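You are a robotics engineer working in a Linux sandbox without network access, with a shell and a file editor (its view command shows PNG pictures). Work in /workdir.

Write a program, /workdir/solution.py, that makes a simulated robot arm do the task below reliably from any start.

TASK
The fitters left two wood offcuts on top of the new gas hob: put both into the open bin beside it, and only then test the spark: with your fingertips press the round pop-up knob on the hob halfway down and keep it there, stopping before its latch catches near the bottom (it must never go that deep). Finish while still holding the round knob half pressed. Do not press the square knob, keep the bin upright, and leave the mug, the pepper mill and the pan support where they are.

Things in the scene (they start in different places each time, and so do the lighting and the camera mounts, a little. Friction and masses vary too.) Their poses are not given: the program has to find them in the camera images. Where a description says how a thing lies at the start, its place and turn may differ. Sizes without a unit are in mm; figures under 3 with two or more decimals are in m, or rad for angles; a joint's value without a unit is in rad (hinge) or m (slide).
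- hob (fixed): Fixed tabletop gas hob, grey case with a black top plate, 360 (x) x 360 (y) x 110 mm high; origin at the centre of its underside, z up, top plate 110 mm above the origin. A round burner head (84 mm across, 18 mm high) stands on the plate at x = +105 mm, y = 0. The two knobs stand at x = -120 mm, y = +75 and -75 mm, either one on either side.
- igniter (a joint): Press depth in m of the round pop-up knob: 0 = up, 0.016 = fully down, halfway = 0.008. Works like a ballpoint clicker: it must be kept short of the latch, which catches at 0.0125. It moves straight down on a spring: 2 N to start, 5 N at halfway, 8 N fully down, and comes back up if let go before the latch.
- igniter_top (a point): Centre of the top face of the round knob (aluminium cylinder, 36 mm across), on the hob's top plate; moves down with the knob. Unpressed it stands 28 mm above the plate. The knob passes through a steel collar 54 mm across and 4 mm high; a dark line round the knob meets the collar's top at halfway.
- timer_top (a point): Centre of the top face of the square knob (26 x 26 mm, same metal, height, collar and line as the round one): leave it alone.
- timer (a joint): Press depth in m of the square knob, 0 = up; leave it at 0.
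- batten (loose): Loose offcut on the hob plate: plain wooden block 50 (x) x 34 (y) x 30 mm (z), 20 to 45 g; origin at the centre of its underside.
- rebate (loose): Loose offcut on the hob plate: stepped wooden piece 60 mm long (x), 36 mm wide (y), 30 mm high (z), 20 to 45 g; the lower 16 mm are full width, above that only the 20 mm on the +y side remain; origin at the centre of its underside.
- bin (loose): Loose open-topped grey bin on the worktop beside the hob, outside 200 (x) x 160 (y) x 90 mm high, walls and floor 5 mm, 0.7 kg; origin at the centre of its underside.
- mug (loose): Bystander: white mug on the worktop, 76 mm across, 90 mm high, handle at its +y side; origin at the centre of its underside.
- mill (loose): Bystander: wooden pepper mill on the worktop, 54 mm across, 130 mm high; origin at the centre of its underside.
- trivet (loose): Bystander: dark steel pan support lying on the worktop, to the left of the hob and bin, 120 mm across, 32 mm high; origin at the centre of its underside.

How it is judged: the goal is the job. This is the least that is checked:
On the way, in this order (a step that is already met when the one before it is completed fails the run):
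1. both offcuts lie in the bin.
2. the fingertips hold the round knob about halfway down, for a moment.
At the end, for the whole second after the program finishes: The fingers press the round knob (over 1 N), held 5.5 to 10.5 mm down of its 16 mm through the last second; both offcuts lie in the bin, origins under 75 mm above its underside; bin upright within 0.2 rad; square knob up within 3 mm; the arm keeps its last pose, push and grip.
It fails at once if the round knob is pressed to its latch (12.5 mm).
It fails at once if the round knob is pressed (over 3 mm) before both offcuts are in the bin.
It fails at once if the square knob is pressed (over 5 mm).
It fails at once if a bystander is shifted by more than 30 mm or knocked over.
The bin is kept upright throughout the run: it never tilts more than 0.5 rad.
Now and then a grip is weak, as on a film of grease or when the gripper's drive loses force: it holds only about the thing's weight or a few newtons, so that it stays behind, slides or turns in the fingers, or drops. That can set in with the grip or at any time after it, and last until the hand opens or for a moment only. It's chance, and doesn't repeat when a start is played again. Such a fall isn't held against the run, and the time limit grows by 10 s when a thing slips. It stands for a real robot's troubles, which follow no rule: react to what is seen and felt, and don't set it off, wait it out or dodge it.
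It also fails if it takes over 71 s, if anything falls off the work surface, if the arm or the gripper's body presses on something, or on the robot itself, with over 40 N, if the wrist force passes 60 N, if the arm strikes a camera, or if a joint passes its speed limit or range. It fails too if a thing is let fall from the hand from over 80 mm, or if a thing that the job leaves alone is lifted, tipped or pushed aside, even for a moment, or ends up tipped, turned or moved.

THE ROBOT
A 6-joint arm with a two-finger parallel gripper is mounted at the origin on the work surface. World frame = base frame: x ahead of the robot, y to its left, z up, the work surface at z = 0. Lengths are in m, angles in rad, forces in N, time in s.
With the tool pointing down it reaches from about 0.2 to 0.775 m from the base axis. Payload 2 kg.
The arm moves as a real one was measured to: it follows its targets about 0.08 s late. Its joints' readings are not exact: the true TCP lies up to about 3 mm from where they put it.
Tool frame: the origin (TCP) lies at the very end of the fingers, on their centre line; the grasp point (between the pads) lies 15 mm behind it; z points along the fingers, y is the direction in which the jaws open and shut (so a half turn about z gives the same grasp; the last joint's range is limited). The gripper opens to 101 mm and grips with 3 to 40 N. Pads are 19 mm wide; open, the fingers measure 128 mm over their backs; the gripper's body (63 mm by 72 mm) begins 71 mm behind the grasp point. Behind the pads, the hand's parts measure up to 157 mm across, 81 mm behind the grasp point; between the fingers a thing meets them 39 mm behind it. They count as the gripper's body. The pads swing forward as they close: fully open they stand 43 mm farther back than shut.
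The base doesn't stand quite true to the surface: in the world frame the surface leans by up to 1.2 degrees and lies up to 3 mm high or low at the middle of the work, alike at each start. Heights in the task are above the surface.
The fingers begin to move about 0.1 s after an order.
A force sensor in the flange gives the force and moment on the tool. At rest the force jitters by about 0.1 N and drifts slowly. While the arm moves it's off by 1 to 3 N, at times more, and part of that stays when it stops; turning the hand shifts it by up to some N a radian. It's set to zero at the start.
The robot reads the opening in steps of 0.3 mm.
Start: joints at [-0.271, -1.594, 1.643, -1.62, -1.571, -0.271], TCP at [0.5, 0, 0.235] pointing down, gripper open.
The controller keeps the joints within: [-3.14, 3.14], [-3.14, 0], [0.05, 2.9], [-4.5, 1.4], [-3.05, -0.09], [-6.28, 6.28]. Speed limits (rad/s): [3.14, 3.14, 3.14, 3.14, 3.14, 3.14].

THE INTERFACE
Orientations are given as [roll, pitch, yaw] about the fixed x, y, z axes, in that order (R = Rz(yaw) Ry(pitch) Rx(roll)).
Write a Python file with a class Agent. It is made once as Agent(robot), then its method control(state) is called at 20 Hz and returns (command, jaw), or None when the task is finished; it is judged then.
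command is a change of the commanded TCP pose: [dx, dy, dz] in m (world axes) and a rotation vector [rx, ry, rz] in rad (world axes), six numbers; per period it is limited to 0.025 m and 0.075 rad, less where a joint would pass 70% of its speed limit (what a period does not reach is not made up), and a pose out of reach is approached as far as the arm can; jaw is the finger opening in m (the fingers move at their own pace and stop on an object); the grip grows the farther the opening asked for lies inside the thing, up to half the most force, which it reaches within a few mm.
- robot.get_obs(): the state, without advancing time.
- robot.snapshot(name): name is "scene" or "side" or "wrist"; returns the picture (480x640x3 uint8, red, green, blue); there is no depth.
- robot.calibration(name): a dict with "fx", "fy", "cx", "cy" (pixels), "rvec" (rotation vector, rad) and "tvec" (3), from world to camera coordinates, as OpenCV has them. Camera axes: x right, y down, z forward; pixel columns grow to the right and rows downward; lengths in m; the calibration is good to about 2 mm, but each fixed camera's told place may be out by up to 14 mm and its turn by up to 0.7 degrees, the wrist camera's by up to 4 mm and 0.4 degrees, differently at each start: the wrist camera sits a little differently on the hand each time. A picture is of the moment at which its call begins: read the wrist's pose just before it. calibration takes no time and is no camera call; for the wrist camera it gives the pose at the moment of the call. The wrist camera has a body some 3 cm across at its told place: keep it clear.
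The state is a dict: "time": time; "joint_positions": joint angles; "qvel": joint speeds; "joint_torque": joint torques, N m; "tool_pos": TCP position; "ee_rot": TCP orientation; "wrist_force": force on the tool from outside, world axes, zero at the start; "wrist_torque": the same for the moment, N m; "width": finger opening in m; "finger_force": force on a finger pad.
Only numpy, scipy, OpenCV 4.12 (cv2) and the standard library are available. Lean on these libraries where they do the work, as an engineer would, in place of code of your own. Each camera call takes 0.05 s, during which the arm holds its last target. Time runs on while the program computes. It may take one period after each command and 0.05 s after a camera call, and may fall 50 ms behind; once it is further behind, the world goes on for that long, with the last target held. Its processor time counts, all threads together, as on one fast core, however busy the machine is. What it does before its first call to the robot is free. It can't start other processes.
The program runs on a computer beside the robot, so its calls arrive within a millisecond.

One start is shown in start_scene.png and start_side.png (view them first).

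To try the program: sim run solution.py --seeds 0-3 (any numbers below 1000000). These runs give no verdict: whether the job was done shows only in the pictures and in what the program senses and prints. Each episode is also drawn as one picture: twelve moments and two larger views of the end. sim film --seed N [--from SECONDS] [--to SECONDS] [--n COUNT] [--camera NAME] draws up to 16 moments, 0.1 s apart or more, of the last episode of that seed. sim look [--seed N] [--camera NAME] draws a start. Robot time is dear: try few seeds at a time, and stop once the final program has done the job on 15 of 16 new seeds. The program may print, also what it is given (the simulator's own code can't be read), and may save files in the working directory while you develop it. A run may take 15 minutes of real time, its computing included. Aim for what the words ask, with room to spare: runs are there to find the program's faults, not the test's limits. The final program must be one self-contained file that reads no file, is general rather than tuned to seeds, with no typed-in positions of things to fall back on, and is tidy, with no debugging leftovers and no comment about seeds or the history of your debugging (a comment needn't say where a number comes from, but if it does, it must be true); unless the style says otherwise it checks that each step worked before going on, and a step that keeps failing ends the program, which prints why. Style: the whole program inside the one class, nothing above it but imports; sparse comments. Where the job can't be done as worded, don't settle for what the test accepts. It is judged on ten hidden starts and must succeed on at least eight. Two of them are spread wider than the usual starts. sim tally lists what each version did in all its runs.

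View /workdir/start_scene.png

View /workdir/start_side.png

```bash
cd /workdir; ls -la; sim --help; sim run --help; sim look --help; sim film --help; python3 -V; nproc
```

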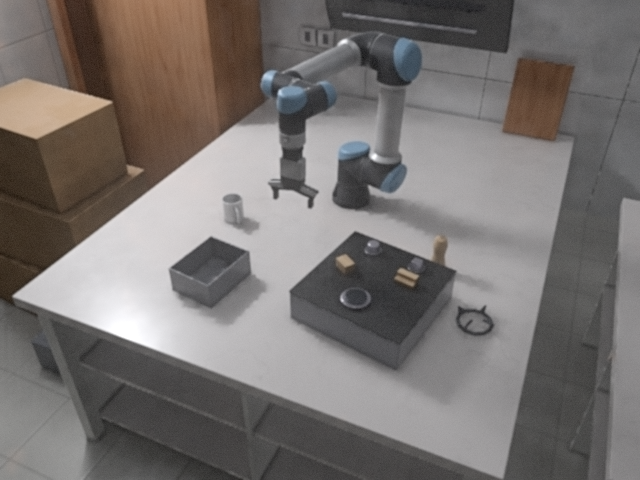

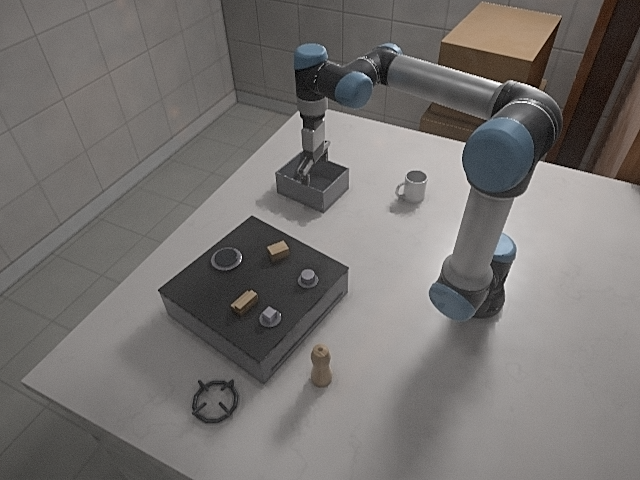

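```text
total 824
drwxr-xr-x  3 agent agent   4096 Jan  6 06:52 .
drwxr-xr-x 23 root  root    4096 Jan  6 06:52 ..
drwxr-xr-x  2 agent agent   4096 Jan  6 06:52 pics
-rw-r--r--  1 agent agent 393497 Jan  1  1970 start_scene.png
-rw-r--r--  1 agent agent 430610 Jan  1  1970 start_side.png
usage: sim [-h] {run,look,film,tally} ...

positional arguments:
  {run,look,film,tally}

options:
  -h, --help            show this help message and exit
usage: sim run [-h] [--seeds SEEDS] [--film] program

positional arguments:
  program

options:
  -h, --help     show this help message and exit
  --seeds SEEDS
  --film
usage: sim look [-h] [--seed SEED] [--camera CAMERA]

options:
  -h, --help       show this help message and exit
  --seed SEED
  --camera CAMERA
usage: sim film [-h] [--seed SEED] [--from START] [--to STOP] [--n N]
                [--camera CAMERA]

options:
  -h, --help       show this help message and exit
  --seed SEED
  --from START
  --to STOP
  --n N
  --camera CAMERA
Python 3.13.15
4
```

```bash
cd /workdir; for s in 1 2 3 4 5 6; do sim look --seed $s; done; sim look --seed 1 --camera wrist; ls pics; sim tally
```

```text
picture: /workdir/pics/look_1.png
picture: /workdir/pics/look_2.png
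picture: /workdir/pics/look_3.png
picture: /workdir/pics/look_4.png
picture: /workdir/pics/look_5.png
picture: /workdir/pics/look_6.png
picture: /workdir/pics/look_7.png
look_1.png
look_2.png
look_3.png
look_4.png
look_5.png
look_6.png
look_7.png
no runs yet
```

```bash
cd /workdir; python3 -c "
import cv2,numpy as np
I=[cv2.imread(f'pics/look_{i}.png') for i in range(1,8)]
print([i.shape for i in I])
cv2.imwrite('m.png',np.vstack([np.hstack(I[0:2]),np.hstack(I[2:4]),np.hstack(I[4:6])]))"
```

View /workdir/m.png

View /workdir/pics/look_7.png

```text
[(480, 640, 3), (480, 640, 3), (480, 640, 3), (480, 640, 3), (480, 640, 3), (480, 640, 3), (480, 640, 3)]
```

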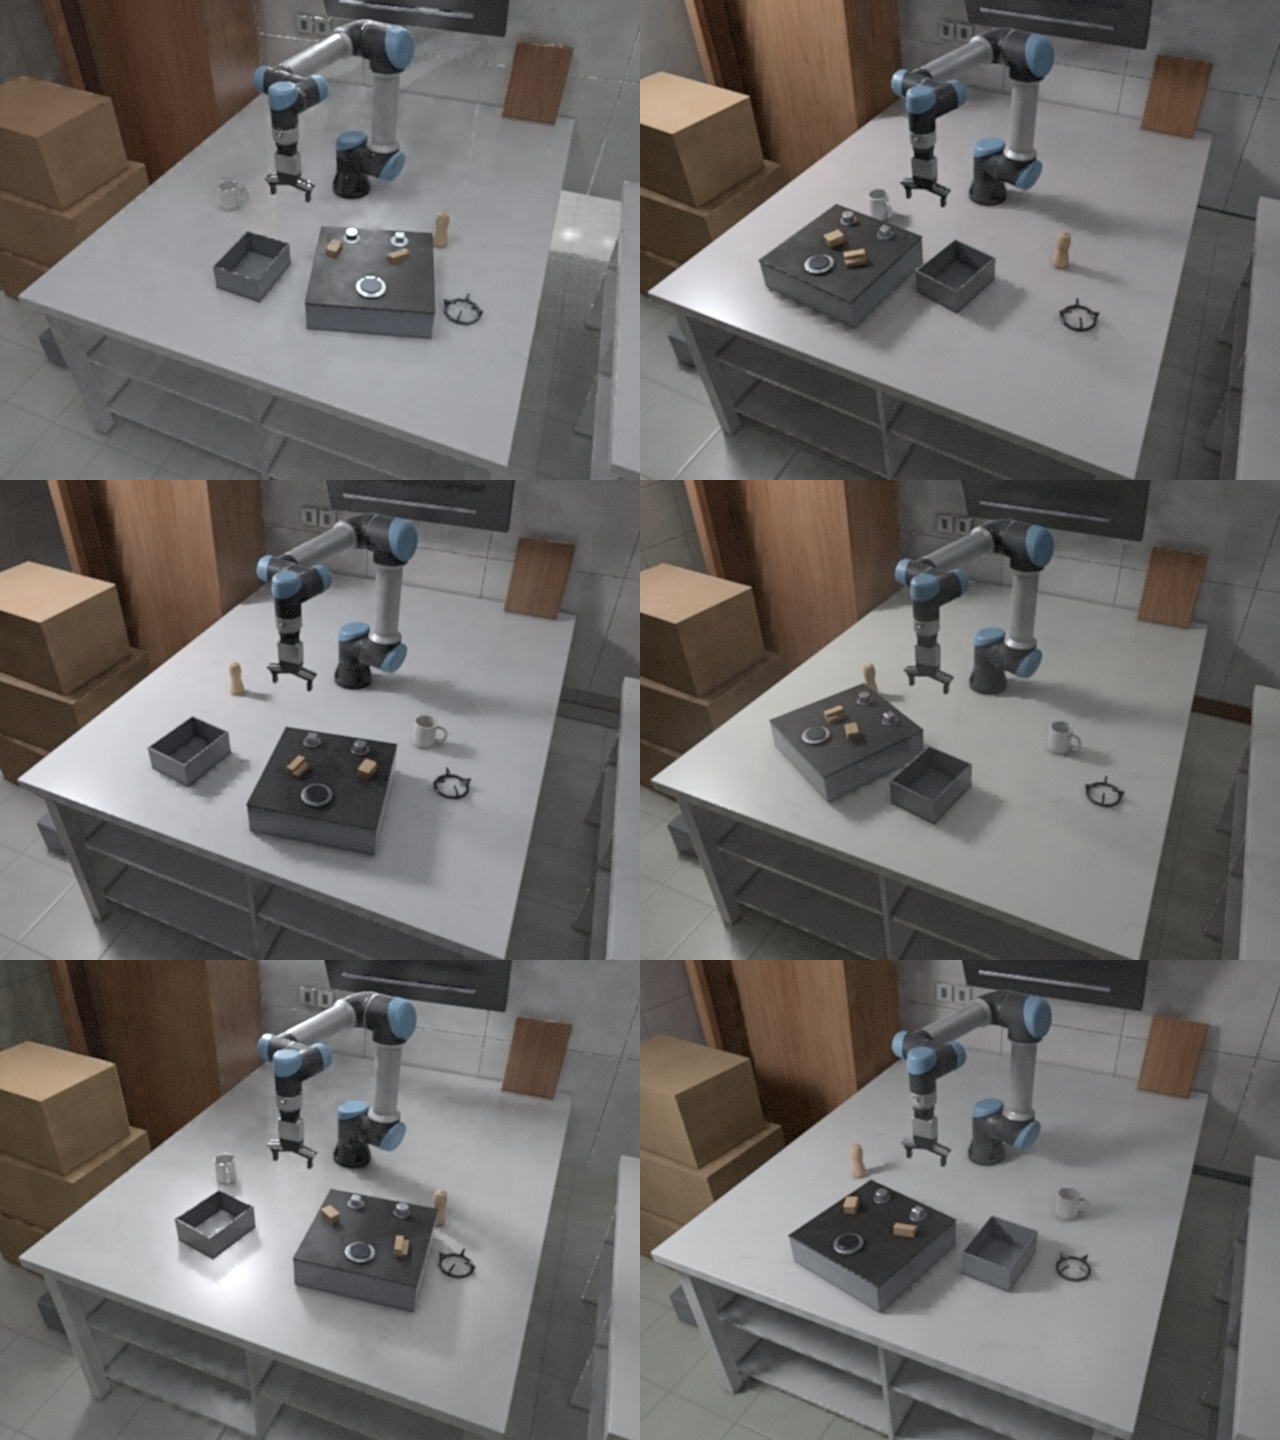

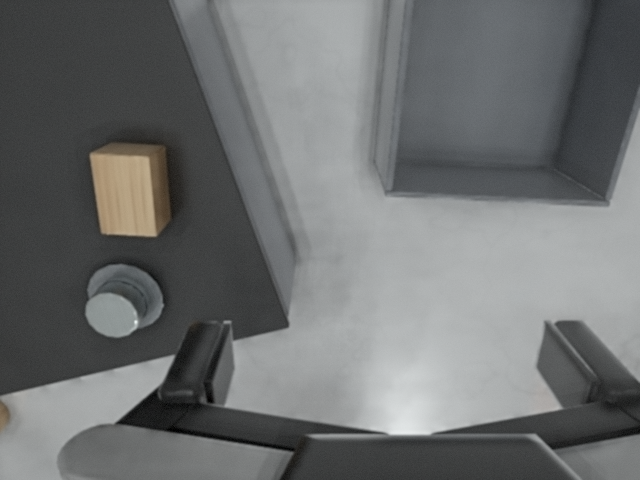

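```bash
cd /workdir; mkdir -p d; cat > probe.py <<'E'
import numpy as np, cv2, pickle, time
from scipy.spatial.transform import Rotation as Rot
class Agent:
    def __init__(s, robot):
        s.r=robot; s.g=s.run(); s.log=[]
    def control(s, st):
        s.st=st
        return next(s.g,None)
    def snap(s,n):
        st=s.r.get_obs(); c=s.r.calibration(n); im=s.r.snapshot(n)
        s.log.append((n,st,c,im))
        if n=='wrist':
            R=Rot.from_rotvec(np.ravel(c['rvec'])).as_matrix(); C=-R.T@np.ravel(c['tvec'])
            Rt=Rot.from_euler('xyz',st['ee_rot']).as_matrix()
            print('cam in tool',Rt.T@(C-st['tool_pos']),Rt.T@R.T, st['tool_pos'],st['time'])
    def go(s,p,jaw=0.101):
        p=np.array(p); d=p-s.p; n=int(np.linalg.norm(d)/0.012)+2
        for i in range(n):
            yield np.r_[d/n,0,0,0],jaw
        s.p=p
        for i in range(8): yield np.zeros(6),jaw
    def run(s):
        print(s.st); s.p=np.array(s.st['tool_pos'])
        for n in ['scene','side','wrist']:
            print(s.r.calibration(n)); s.snap(n)
        for p in [(.45,0,.42),(.45,.2,.42),(.45,-.2,.42)]:
            yield from s.go(p); s.snap('wrist')
        yield from s.go((.45,-.2,.40),0.0)
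        for i in range(30):
            print(round(s.st['time'],2),s.st['width'],s.st['tool_pos'],s.st['finger_force'],s.st['wrist_force'])
            yield np.zeros(6),0.0
        s.snap('wrist')
        pickle.dump(s.log,open(f'/workdir/d/p{time.time():.0f}.pk','wb'))
E
sim run probe.py --seeds 1; ls d
```

```text
seed 1: ran (8.4 s)
  peaks (forces smoothed over 0.04 s; joint_speed as a share of its limit): {'wrist_N': 2.38, 'joint_speed': 0.21}
  printed:
    {'time': 0.0, 'joint_positions': array([-0.271296, -1.5939  ,  1.6434  , -1.6203  , -1.5708  , -0.271296]), 'qvel': array([-0.00016259,  0.00030069, -0.00061869, -0.00037994,  0.00211239,
            0.00112975]), 'joint_torque': array([  0.31148936, -21.95585657, -22.45409651,  -2.41960223,
             0.05172607,   0.04002856]), 'tool_pos': array([4.99993342e-01, 1.08253483e-05, 2.34993867e-01]), 'ee_rot': array([ 3.14158813e+00, -2.55450898e-06, -9.69890834e-13]), 'wrist_force': array([0., 0., 0.]), 'wrist_torque': array([0.0131508 , 0.00876669, 0.00495536]), 'finger_force': 0.0, 'width': 0.10082}
    {'fx': 580.3426467620028, 'fy': 580.3426467620028, 'cx': 325.43825409829606, 'cy': 237.42861945345, 'rvec': array([ 1.37505363,  2.06055553, -1.01478933]), 'tvec': array([ 0.10433944, -0.2092865 ,  2.25198319])}
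    {'fx': 484.3246505327623, 'fy': 484.3246505327623, 'cx': 328.3535967408533, 'cy': 237.0589461744334, 'rvec': array([ 0.5815906 , -2.69860673,  1.11936432]), 'tvec': array([0.39465175, 0.14139417, 1.38762567])}
    {'fx': 470.86804747108175, 'fy': 470.86804747108175, 'cx': 322.73772376190357, 'cy': 243.68567957498882, 'rvec': array([-1.99406618,  1.993381  ,  0.41825701]), 'tvec': array([0.02275677, 0.37831661, 0.61189269])}
    cam in tool [ 0.09227381 -0.02283575 -0.17335895] [[ 2.99188806e-04 -9.15745901e-01 -4.01757832e-01]
     [ 9.99999932e-01  3.61009632e-04 -7.81672510e-05]
     [ 2.16619787e-04 -4.01757782e-01  9.15745946e-01]] [4.99993342e-01 1.08253483e-05 2.34993867e-01] 0.1
    cam in tool [ 0.09227655 -0.02283441 -0.17335622] [[ 2.95279658e-04 -9.15744078e-01 -4.01761989e-01]
     [ 9.99999933e-01  3.58130570e-04 -8.13325098e-05]
     [ 2.18363014e-04 -4.01761938e-01  9.15744122e-01]] [ 4.49999893e-01 -1.25750249e-06  4.20002590e-01] 1.4
    cam in tool [ 0.0922753  -0.02283809 -0.17335652] [[ 3.01358019e-04 -9.15745239e-01 -4.01759338e-01]
     [ 9.99999932e-01  3.62197414e-04 -7.54744345e-05]
     [ 2.14631547e-04 -4.01759288e-01  9.15745286e-01]] [0.4499959  0.20001332 0.41999533] 2.75
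    cam in tool [ 0.09227108 -0.02283936 -0.17335963] [[ 3.02507675e-04 -9.15746387e-01 -4.01756720e-01]
     [ 9.99999930e-01  3.65048468e-04 -7.91129557e-05]
     [ 2.19108079e-04 -4.01756669e-01  9.15746434e-01]] [ 0.45000072 -0.20001926  0.41999085] 4.95
    5.55 0.047144000000000005 [ 0.44999807 -0.20000227  0.39999983] 0.0 [-0.0095373   0.39910495  0.49211866]
    5.6 0.038908000000000005 [ 0.44999807 -0.20000227  0.39999983] 0.0 [-0.04711484  0.42840901  0.34109651]
    5.65 0.032376 [ 0.44999634 -0.20000082  0.39999426] 0.0 [-0.0753713   0.40624224  0.23438031]
    5.7 0.025844000000000002 [ 0.45000115 -0.20000483  0.40000103] 0.0 [0.15794857 0.37046389 0.3607539 ]
    5.75 0.019596000000000002 [ 0.45000115 -0.20000483  0.40000103] 0.0 [0.13584822 0.51988696 0.3541462 ]
    5.8 0.013348 [ 0.45000115 -0.20000483  0.40000103] 0.0 [0.03852815 0.41850553 0.51665074]
    5.85 0.006816000000000001 [ 0.44999807 -0.20000227  0.39999983] 0.0 [0.03339359 0.48386843 0.48118315]
    5.9 0.0008520000000000001 [ 0.44999807 -0.20000227  0.39999983] 0.0 [0.07585677 0.42960142 0.57966336]
    5.95 0.0 [ 0.45000115 -0.20000483  0.40000103] 0.0 [-0.06670963  0.5045684   0.34363374]
    6.0 -0.0 [ 0.45000115 -0.20000483  0.40000103] 0.0 [-0.30994639  0.1995159   0.57117271]
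    6.05 -0.0 [ 0.44999807 -0.20000227  0.39999983] 0.0 [0.04602676 0.63198026 0.50097743]
    6.1 -0.0 [ 0.44999807 -0.20000227  0.39999983] 0.0 [-0.12424407  0.46982795  0.81057693]
    6.15 -0.0 [ 0.44999941 -0.20000338  0.39999546] 0.0 [-0.06301279  0.41390501  0.58990939]
    6.2 -0.0 [ 0.45000115 -0.20000483  0.40000103] 0.0 [0.01442623 0.54088467 0.6935085 ]
    6.25 -0.0 [ 0.44999807 -0.20000227  0.39999983] 0.0 [-0.01937782  0.5088002   0.63425216]
    6.3 -0.0 [ 0.45000115 -0.20000483  0.40000103] 0.0 [0.08594659 0.29882965 0.51739163]
    6.35 -0.0 [ 0.45000115 -0.20000483  0.40000103] 0.0 [0.02033936 0.19540935 0.33077385]
    6.4 -0.0 [ 0.44999941 -0.20000338  0.39999546] 0.0 [-0.05174706  0.24066444  0.61787684]
    6.45 -0.0 [ 0.45000115 -0.20000483  0.40000103] 0.0 [-0.04116097  0.29471719  0.5395636 ]
    6.5 -0.0 [ 0.45000115 -0.20000483  0.40000103] 0.0 [-0.05933761  0.35887307  0.58275836]
    6.55 -0.0 [ 0.45000115 -0.20000483  0.40000103] 0.0 [0.08336821 0.41209164 0.53937539]
    6.6 -0.0 [ 0.44999941 -0.20000338  0.39999546] 0.0 [0.11883734 0.54299273 0.5082009 ]
    6.65 -0.0 [ 0.44999807 -0.20000227  0.39999983] 0.0 [-0.13013689  0.51143956  0.53155454]
    6.7 -0.0 [ 0.45000115 -0.20000483  0.40000103] 0.0 [-0.02830622  0.36515913  0.50013724]
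    6.75 -0.0 [ 0.45000115 -0.20000483  0.40000103] 0.0 [0.0522737  0.5274464  0.55573032]
    6.8 -0.0 [ 0.45000115 -0.20000483  0.40000103] 0.0 [-0.06824195  0.45421748  0.29974298]
    6.85 -0.0 [ 0.44999807 -0.20000227  0.39999983] 0.0 [0.01090517 0.41067354 0.66635382]
    6.9 -0.0 [ 0.44999807 -0.20000227  0.39999983] 0.0 [-0.12021122  0.39049944  0.54315231]
    6.95 -0.0 [ 0.45000115 -0.20000483  0.40000103] 0.0 [0.07428693 0.52144207 0.43928636]
    7.0 -0.0 [ 0.44999807 -0.20000227  0.39999983] 0.0 [-0.04002197  0.47275301  0.54123815]
    cam in tool [ 0.09227403 -0.0228391  -0.17335549] [[ 2.99005424e-04 -9.15742959e-01 -4.01764539e-01]
     [ 9.99999930e-01  3.64291903e-04 -8.61010340e-05]
     [ 2.25205984e-04 -4.01764485e-01  9.15743003e-01]] [ 0.45000115 -0.20000483  0.40000103] 7.05
seed 1 drawn, picture: /workdir/pics/film_1_1.png
1 run
p1799218407.pk
```

```bash
cd /workdir; python3 -c "
import cv2,numpy as np,pickle,glob
L=pickle.load(open(glob.glob('d/*.pk')[0],'rb'))
I=[l[3][:,:,::-1] for l in L]
cv2.imwrite('m.png',np.vstack([np.hstack(I[0:2]),np.hstack(I[3:5]),np.hstack(I[5:7])]))"
```

View /workdir/m.png

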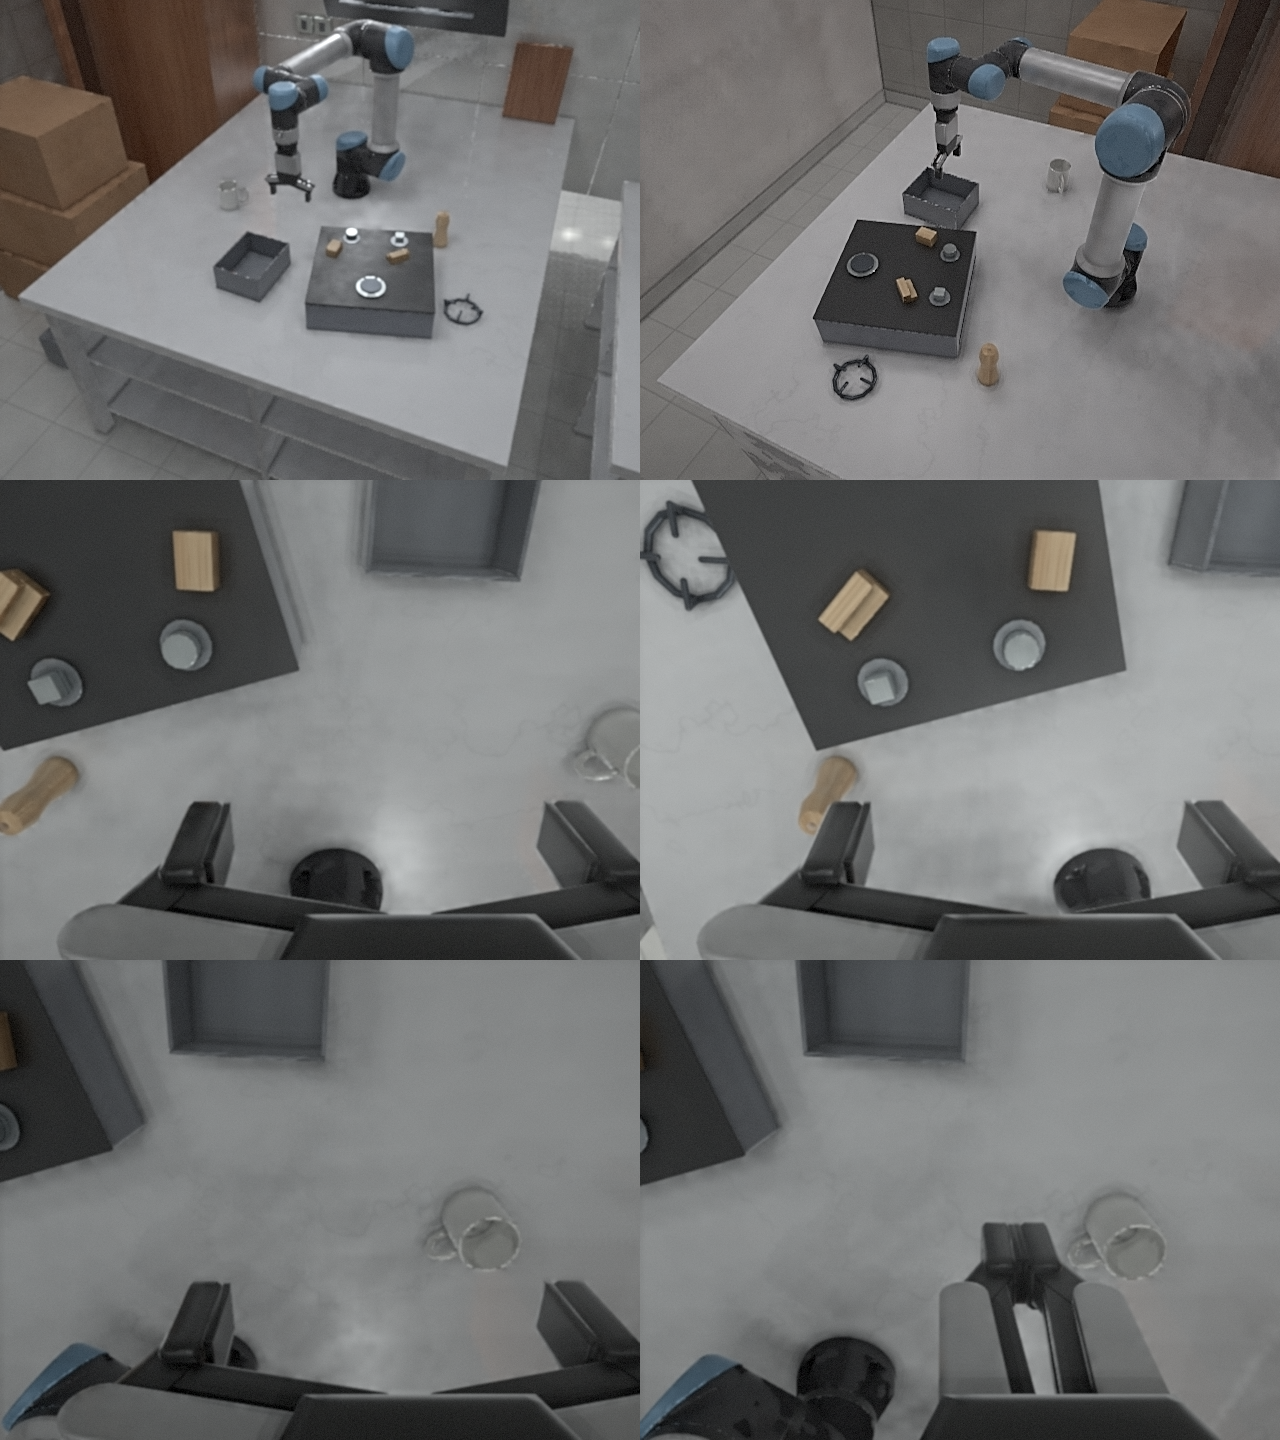

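```bash
cd /workdir; mkdir -p s; cat > probe0.py <<'E'
import numpy as np, pickle, glob
class Agent:
    def __init__(s, robot): s.r=robot
    def control(s, st):
        L={n:(s.r.calibration(n),s.r.snapshot(n)) for n in ['scene','side','wrist']}
        k=int(abs(L['scene'][0]['tvec'][0])*1e7)
        print(k,L['wrist'][0]['tvec'],L['wrist'][0]['fx'],L['scene'][0]['tvec'])
        pickle.dump(L,open(f'/workdir/s/{k}.pk','wb'))
E
sim run probe0.py --seeds 0-15 | grep -v -e peaks -e printed -e drawn; ls s
```

```text
seed 0: ran (1.45 s)
    728438 [0.02275671 0.37831625 0.61189405] 470.86804747108175 [ 0.07284382 -0.16139176  2.26417975]
seed 1: ran (1.45 s)
    1043394 [0.02275677 0.37831661 0.61189269] 470.86804747108175 [ 0.10433944 -0.2092865   2.25198319]
seed 2: ran (1.45 s)
    685490 [0.02276049 0.37831941 0.61188996] 470.86804747108175 [ 0.0685491  -0.17019695  2.24225584]
seed 3: ran (1.45 s)
    1133996 [0.02275803 0.37831713 0.61189362] 470.86804747108175 [ 0.11339964 -0.15647078  2.2580308 ]
seed 4: ran (1.45 s)
    857156 [0.02275546 0.37831585 0.61189262] 470.86804747108175 [ 0.08571566 -0.10866221  2.27704421]
seed 5: ran (1.45 s)
    1214460 [0.0227606  0.37831923 0.61189099] 470.86804747108175 [ 0.12144601 -0.14501961  2.27978752]
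seed 6: ran (1.45 s)
    975528 [0.02275694 0.37831657 0.61189326] 470.86804747108175 [ 0.09755289 -0.1737447   2.27766085]
seed 7: ran (1.45 s)
    731438 [0.02275528 0.37831566 0.61189297] 470.86804747108175 [ 0.07314386 -0.17002655  2.22972017]
seed 8: ran (1.45 s)
    1072216 [0.02276078 0.37831938 0.6118908 ] 470.86804747108175 [ 0.1072216  -0.17149972  2.27192675]
seed 9: ran (1.45 s)
    528631 [0.02275813 0.37831859 0.61188748] 470.86804747108175 [ 0.05286312 -0.16510839  2.24481503]
seed 10: ran (1.45 s)
    959840 [0.02275693 0.3783168  0.61189226] 470.86804747108175 [ 0.09598402 -0.18004419  2.26296598]
seed 11: ran (1.45 s)
    915638 [0.02275871 0.37831846 0.61188957] 470.86804747108175 [ 0.09156383 -0.17658782  2.25287421]
seed 12: ran (1.45 s)
    770127 [0.02275964 0.37831816 0.61189323] 470.86804747108175 [ 0.07701274 -0.18247911  2.26637221]
seed 13: ran (1.45 s)
    588061 [0.02275899 0.37831919 0.61188705] 470.86804747108175 [ 0.05880614 -0.17556149  2.23523663]
seed 14: ran (1.45 s)
    689651 [0.02275866 0.37831802 0.61189134] 470.86804747108175 [ 0.06896512 -0.19054881  2.25791857]
seed 15: ran (1.45 s)
    502816 [0.02275897 0.37831696 0.61189669] 470.86804747108175 [ 0.05028162 -0.16267025  2.2305951 ]
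16 run
1043394.pk
1072216.pk
1133996.pk
1214460.pk
502816.pk
528631.pk
588061.pk
685490.pk
689651.pk
728438.pk
731438.pk
770127.pk
857156.pk
915638.pk
959840.pk
975528.pk
```

```bash
cd /workdir; i=0; for k in 728438 1043394 685490 1133996 857156 1214460 975528 731438 1072216 528631 959840 915638 770127 588061 689651 502816; do mv s/$k.pk s/$i.pk; i=$((i+1)); done
cat > v.py <<'E'
import cv2,numpy as np,pickle
def grid(I,n):
    I=list(I)
    while len(I)%n: I.append(I[0]*0)
    return np.vstack([np.hstack(I[i:i+n]) for i in range(0,len(I),n)])
if __name__=='__main__':
    L=[pickle.load(open(f's/{i}.pk','rb')) for i in range(16)]
    cv2.imwrite('m.png',grid([cv2.resize(l['wrist'][1][:,:,::-1],(480,360)) for l in L],4))
    cv2.imwrite('m2.png',grid([l['side'][1][90:450,40:520,::-1] for l in L],4))
E
python3 v.py
```

View /workdir/m.png

View /workdir/m2.png

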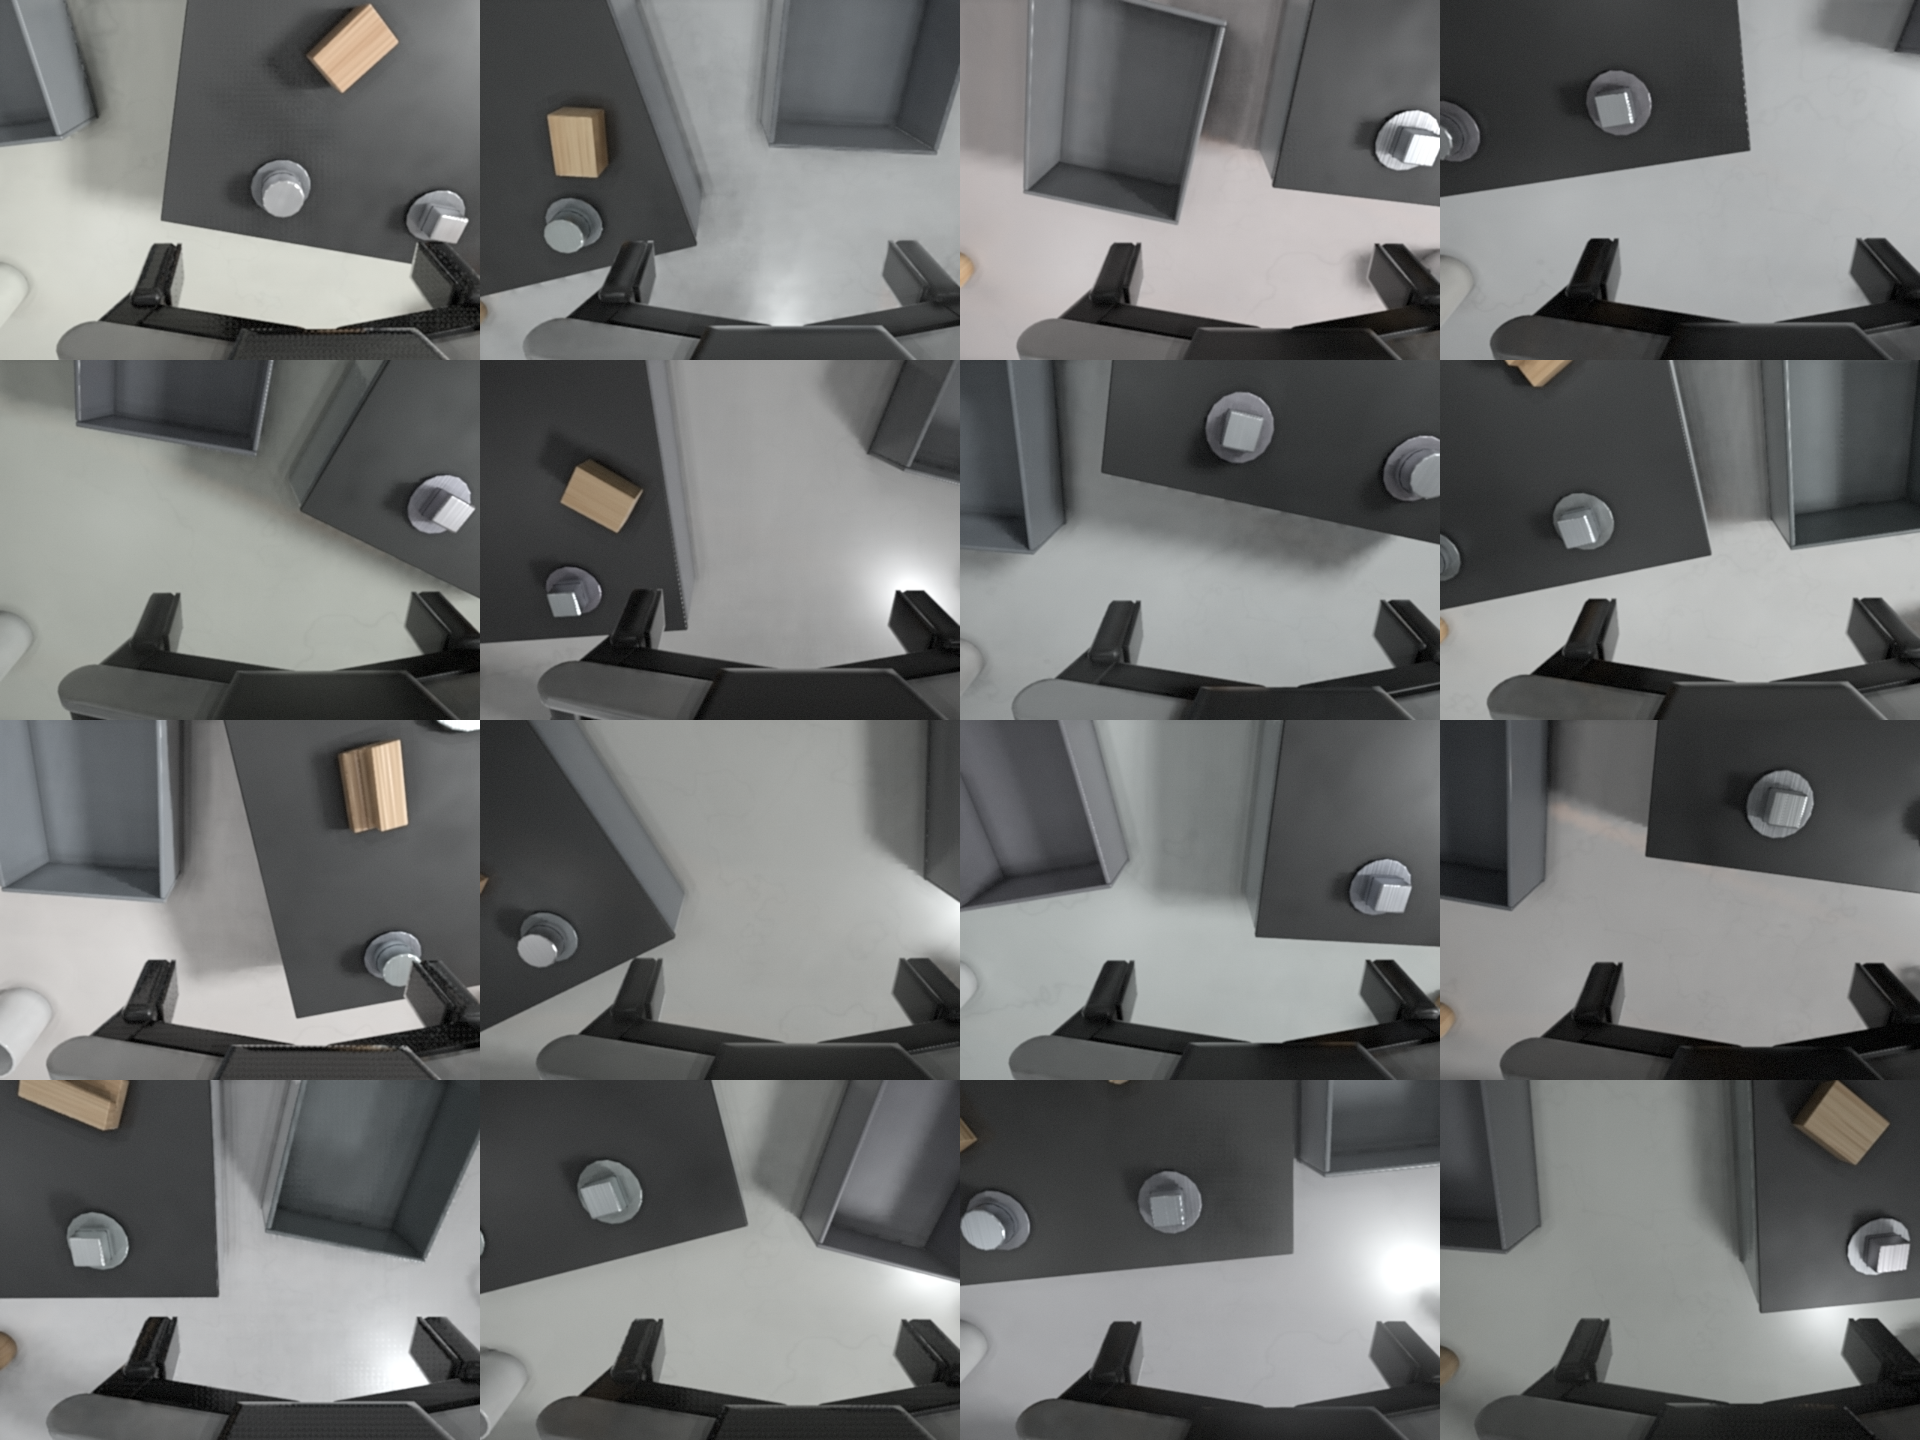

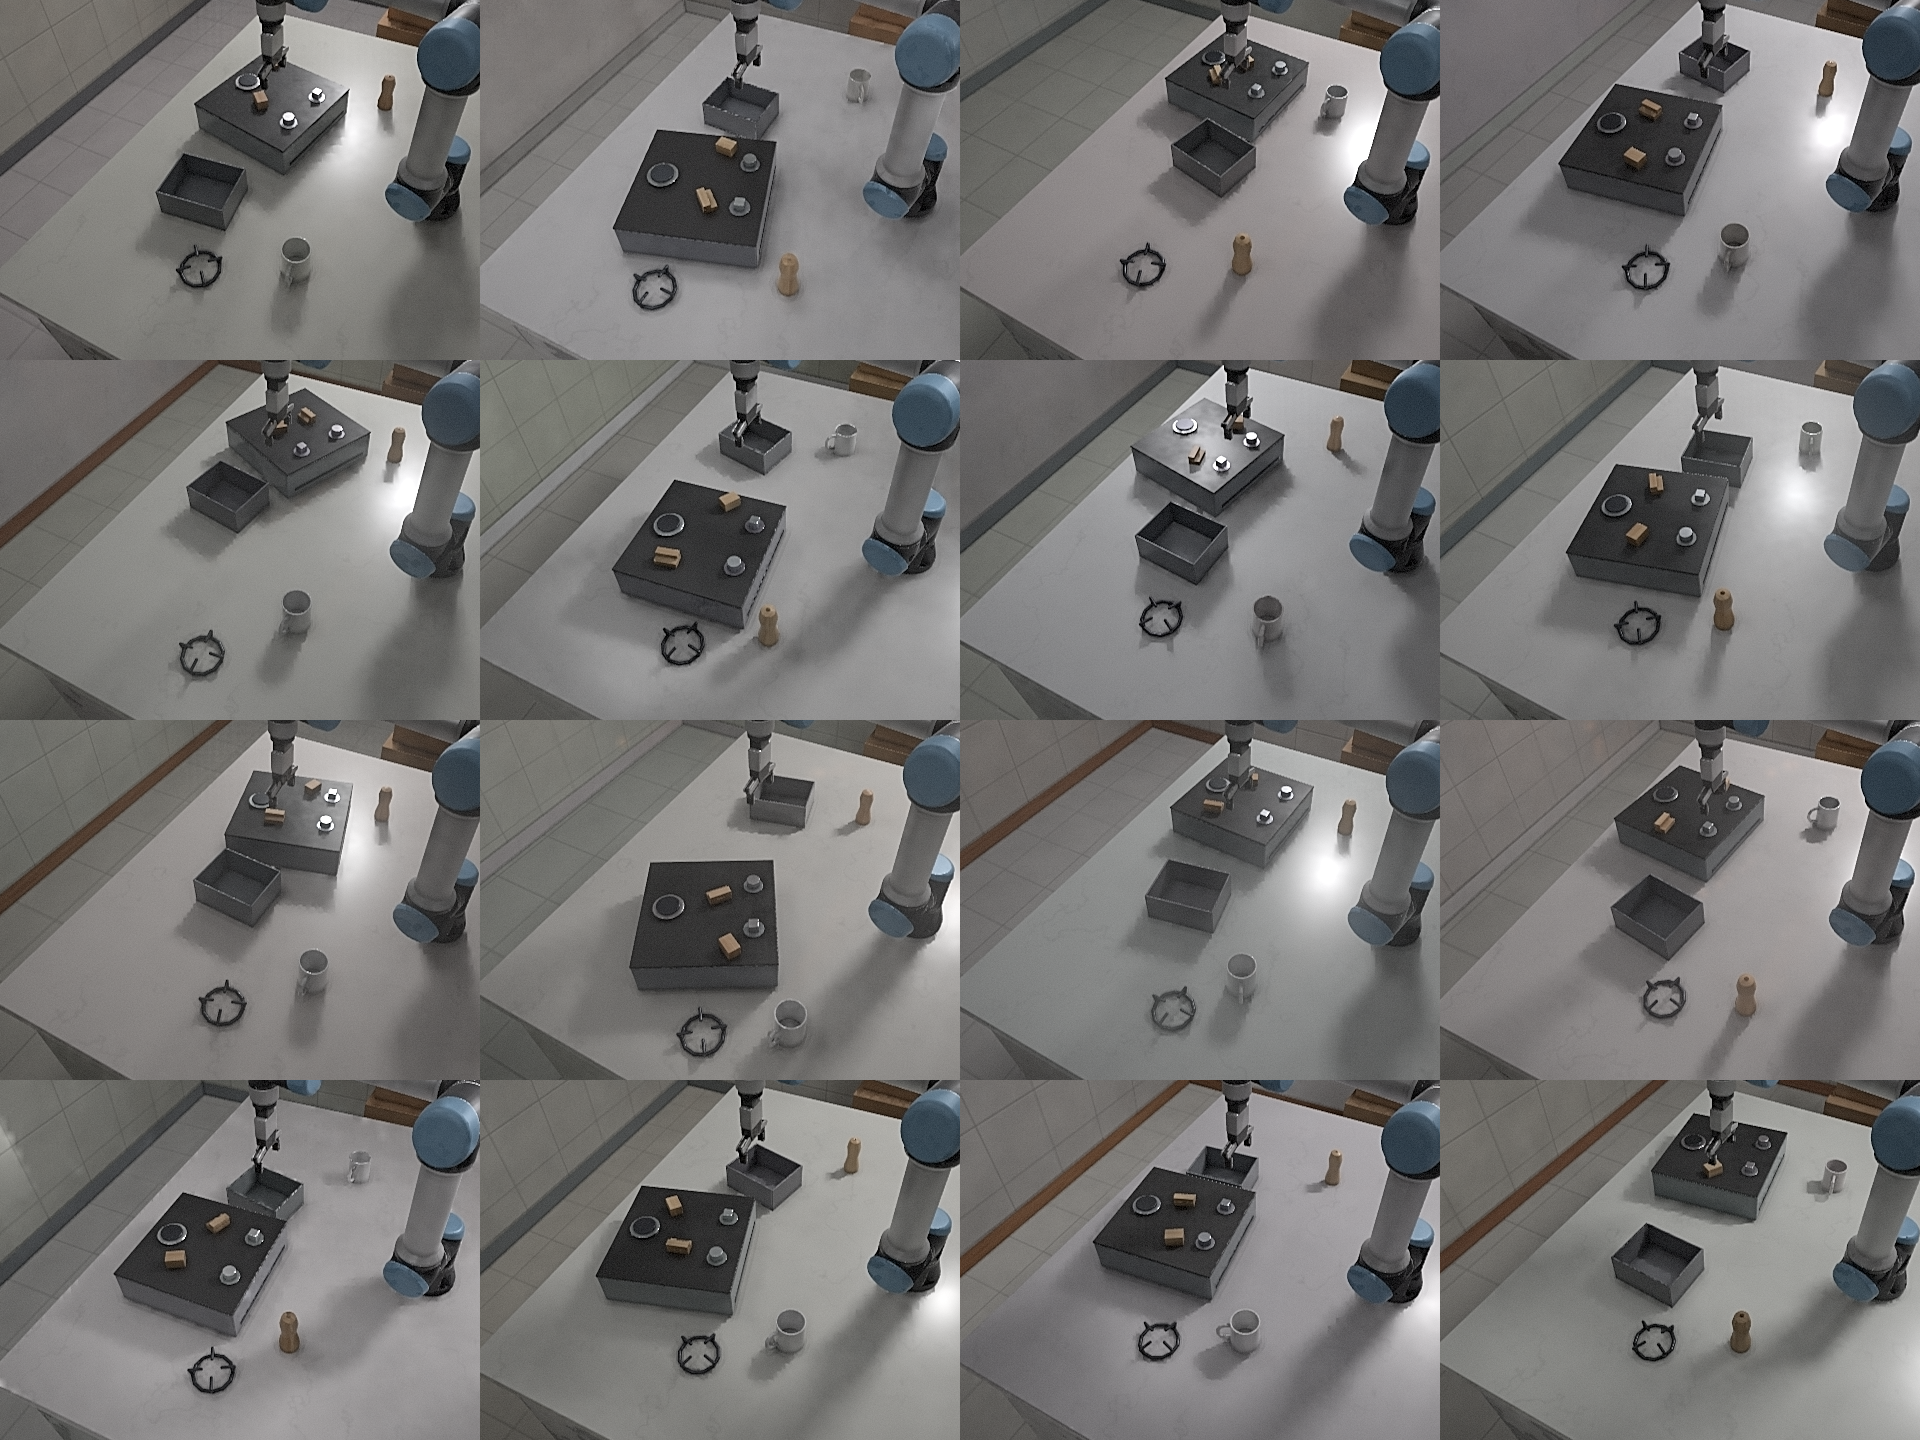

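```bash
cd /workdir; cat > c.py <<'E'
import cv2,numpy as np,pickle,time
from v import grid
def P(c):
    K=np.array([[c['fx'],0,c['cx']],[0,c['fy'],c['cy']],[0,0,1]])
    return K@np.c_[cv2.Rodrigues(np.array(c['rvec'],float))[0],np.ravel(c['tvec'])]
def plan(img,Pm,pose,z,half,step):
    x,y,a=pose;n=int(half/step);c,s=np.cos(a)*step,np.sin(a)*step
    A=np.array([[c,-s,x-n*(c-s)],[s,c,y-n*(s+c)],[0,0,z],[0,0,1]])
    return cv2.warpPerspective(img,Pm@A,(2*n+1,2*n+1),flags=cv2.INTER_LINEAR|cv2.WARP_INVERSE_MAP,borderValue=np.nan if img.dtype!=np.uint8 else 0)
if __name__=='__main__':
  out=[]
  for i in range(16):
    L=pickle.load(open(f's/{i}.pk','rb'))
    o=[]
    for n in ['scene','side']:
        g=cv2.cvtColor(L[n][1],cv2.COLOR_RGB2GRAY).astype(np.float32)
        w=[plan(g,P(L[n][0]),(.55,0,0),z,.65,.005) for z in (0,.045,.09)]
        ref=np.nanpercentile(w[0][60:200,60:200],60)
        o.append(np.nan_to_num(np.max(w,0)/ref,nan=1))
    out.append(np.uint8(np.clip(np.hstack([o[0],o[1],np.maximum(*o)])*200,0,255)))
  cv2.imwrite('m.png',grid(out,3))
E
python3 c.py
```

View /workdir/m.png

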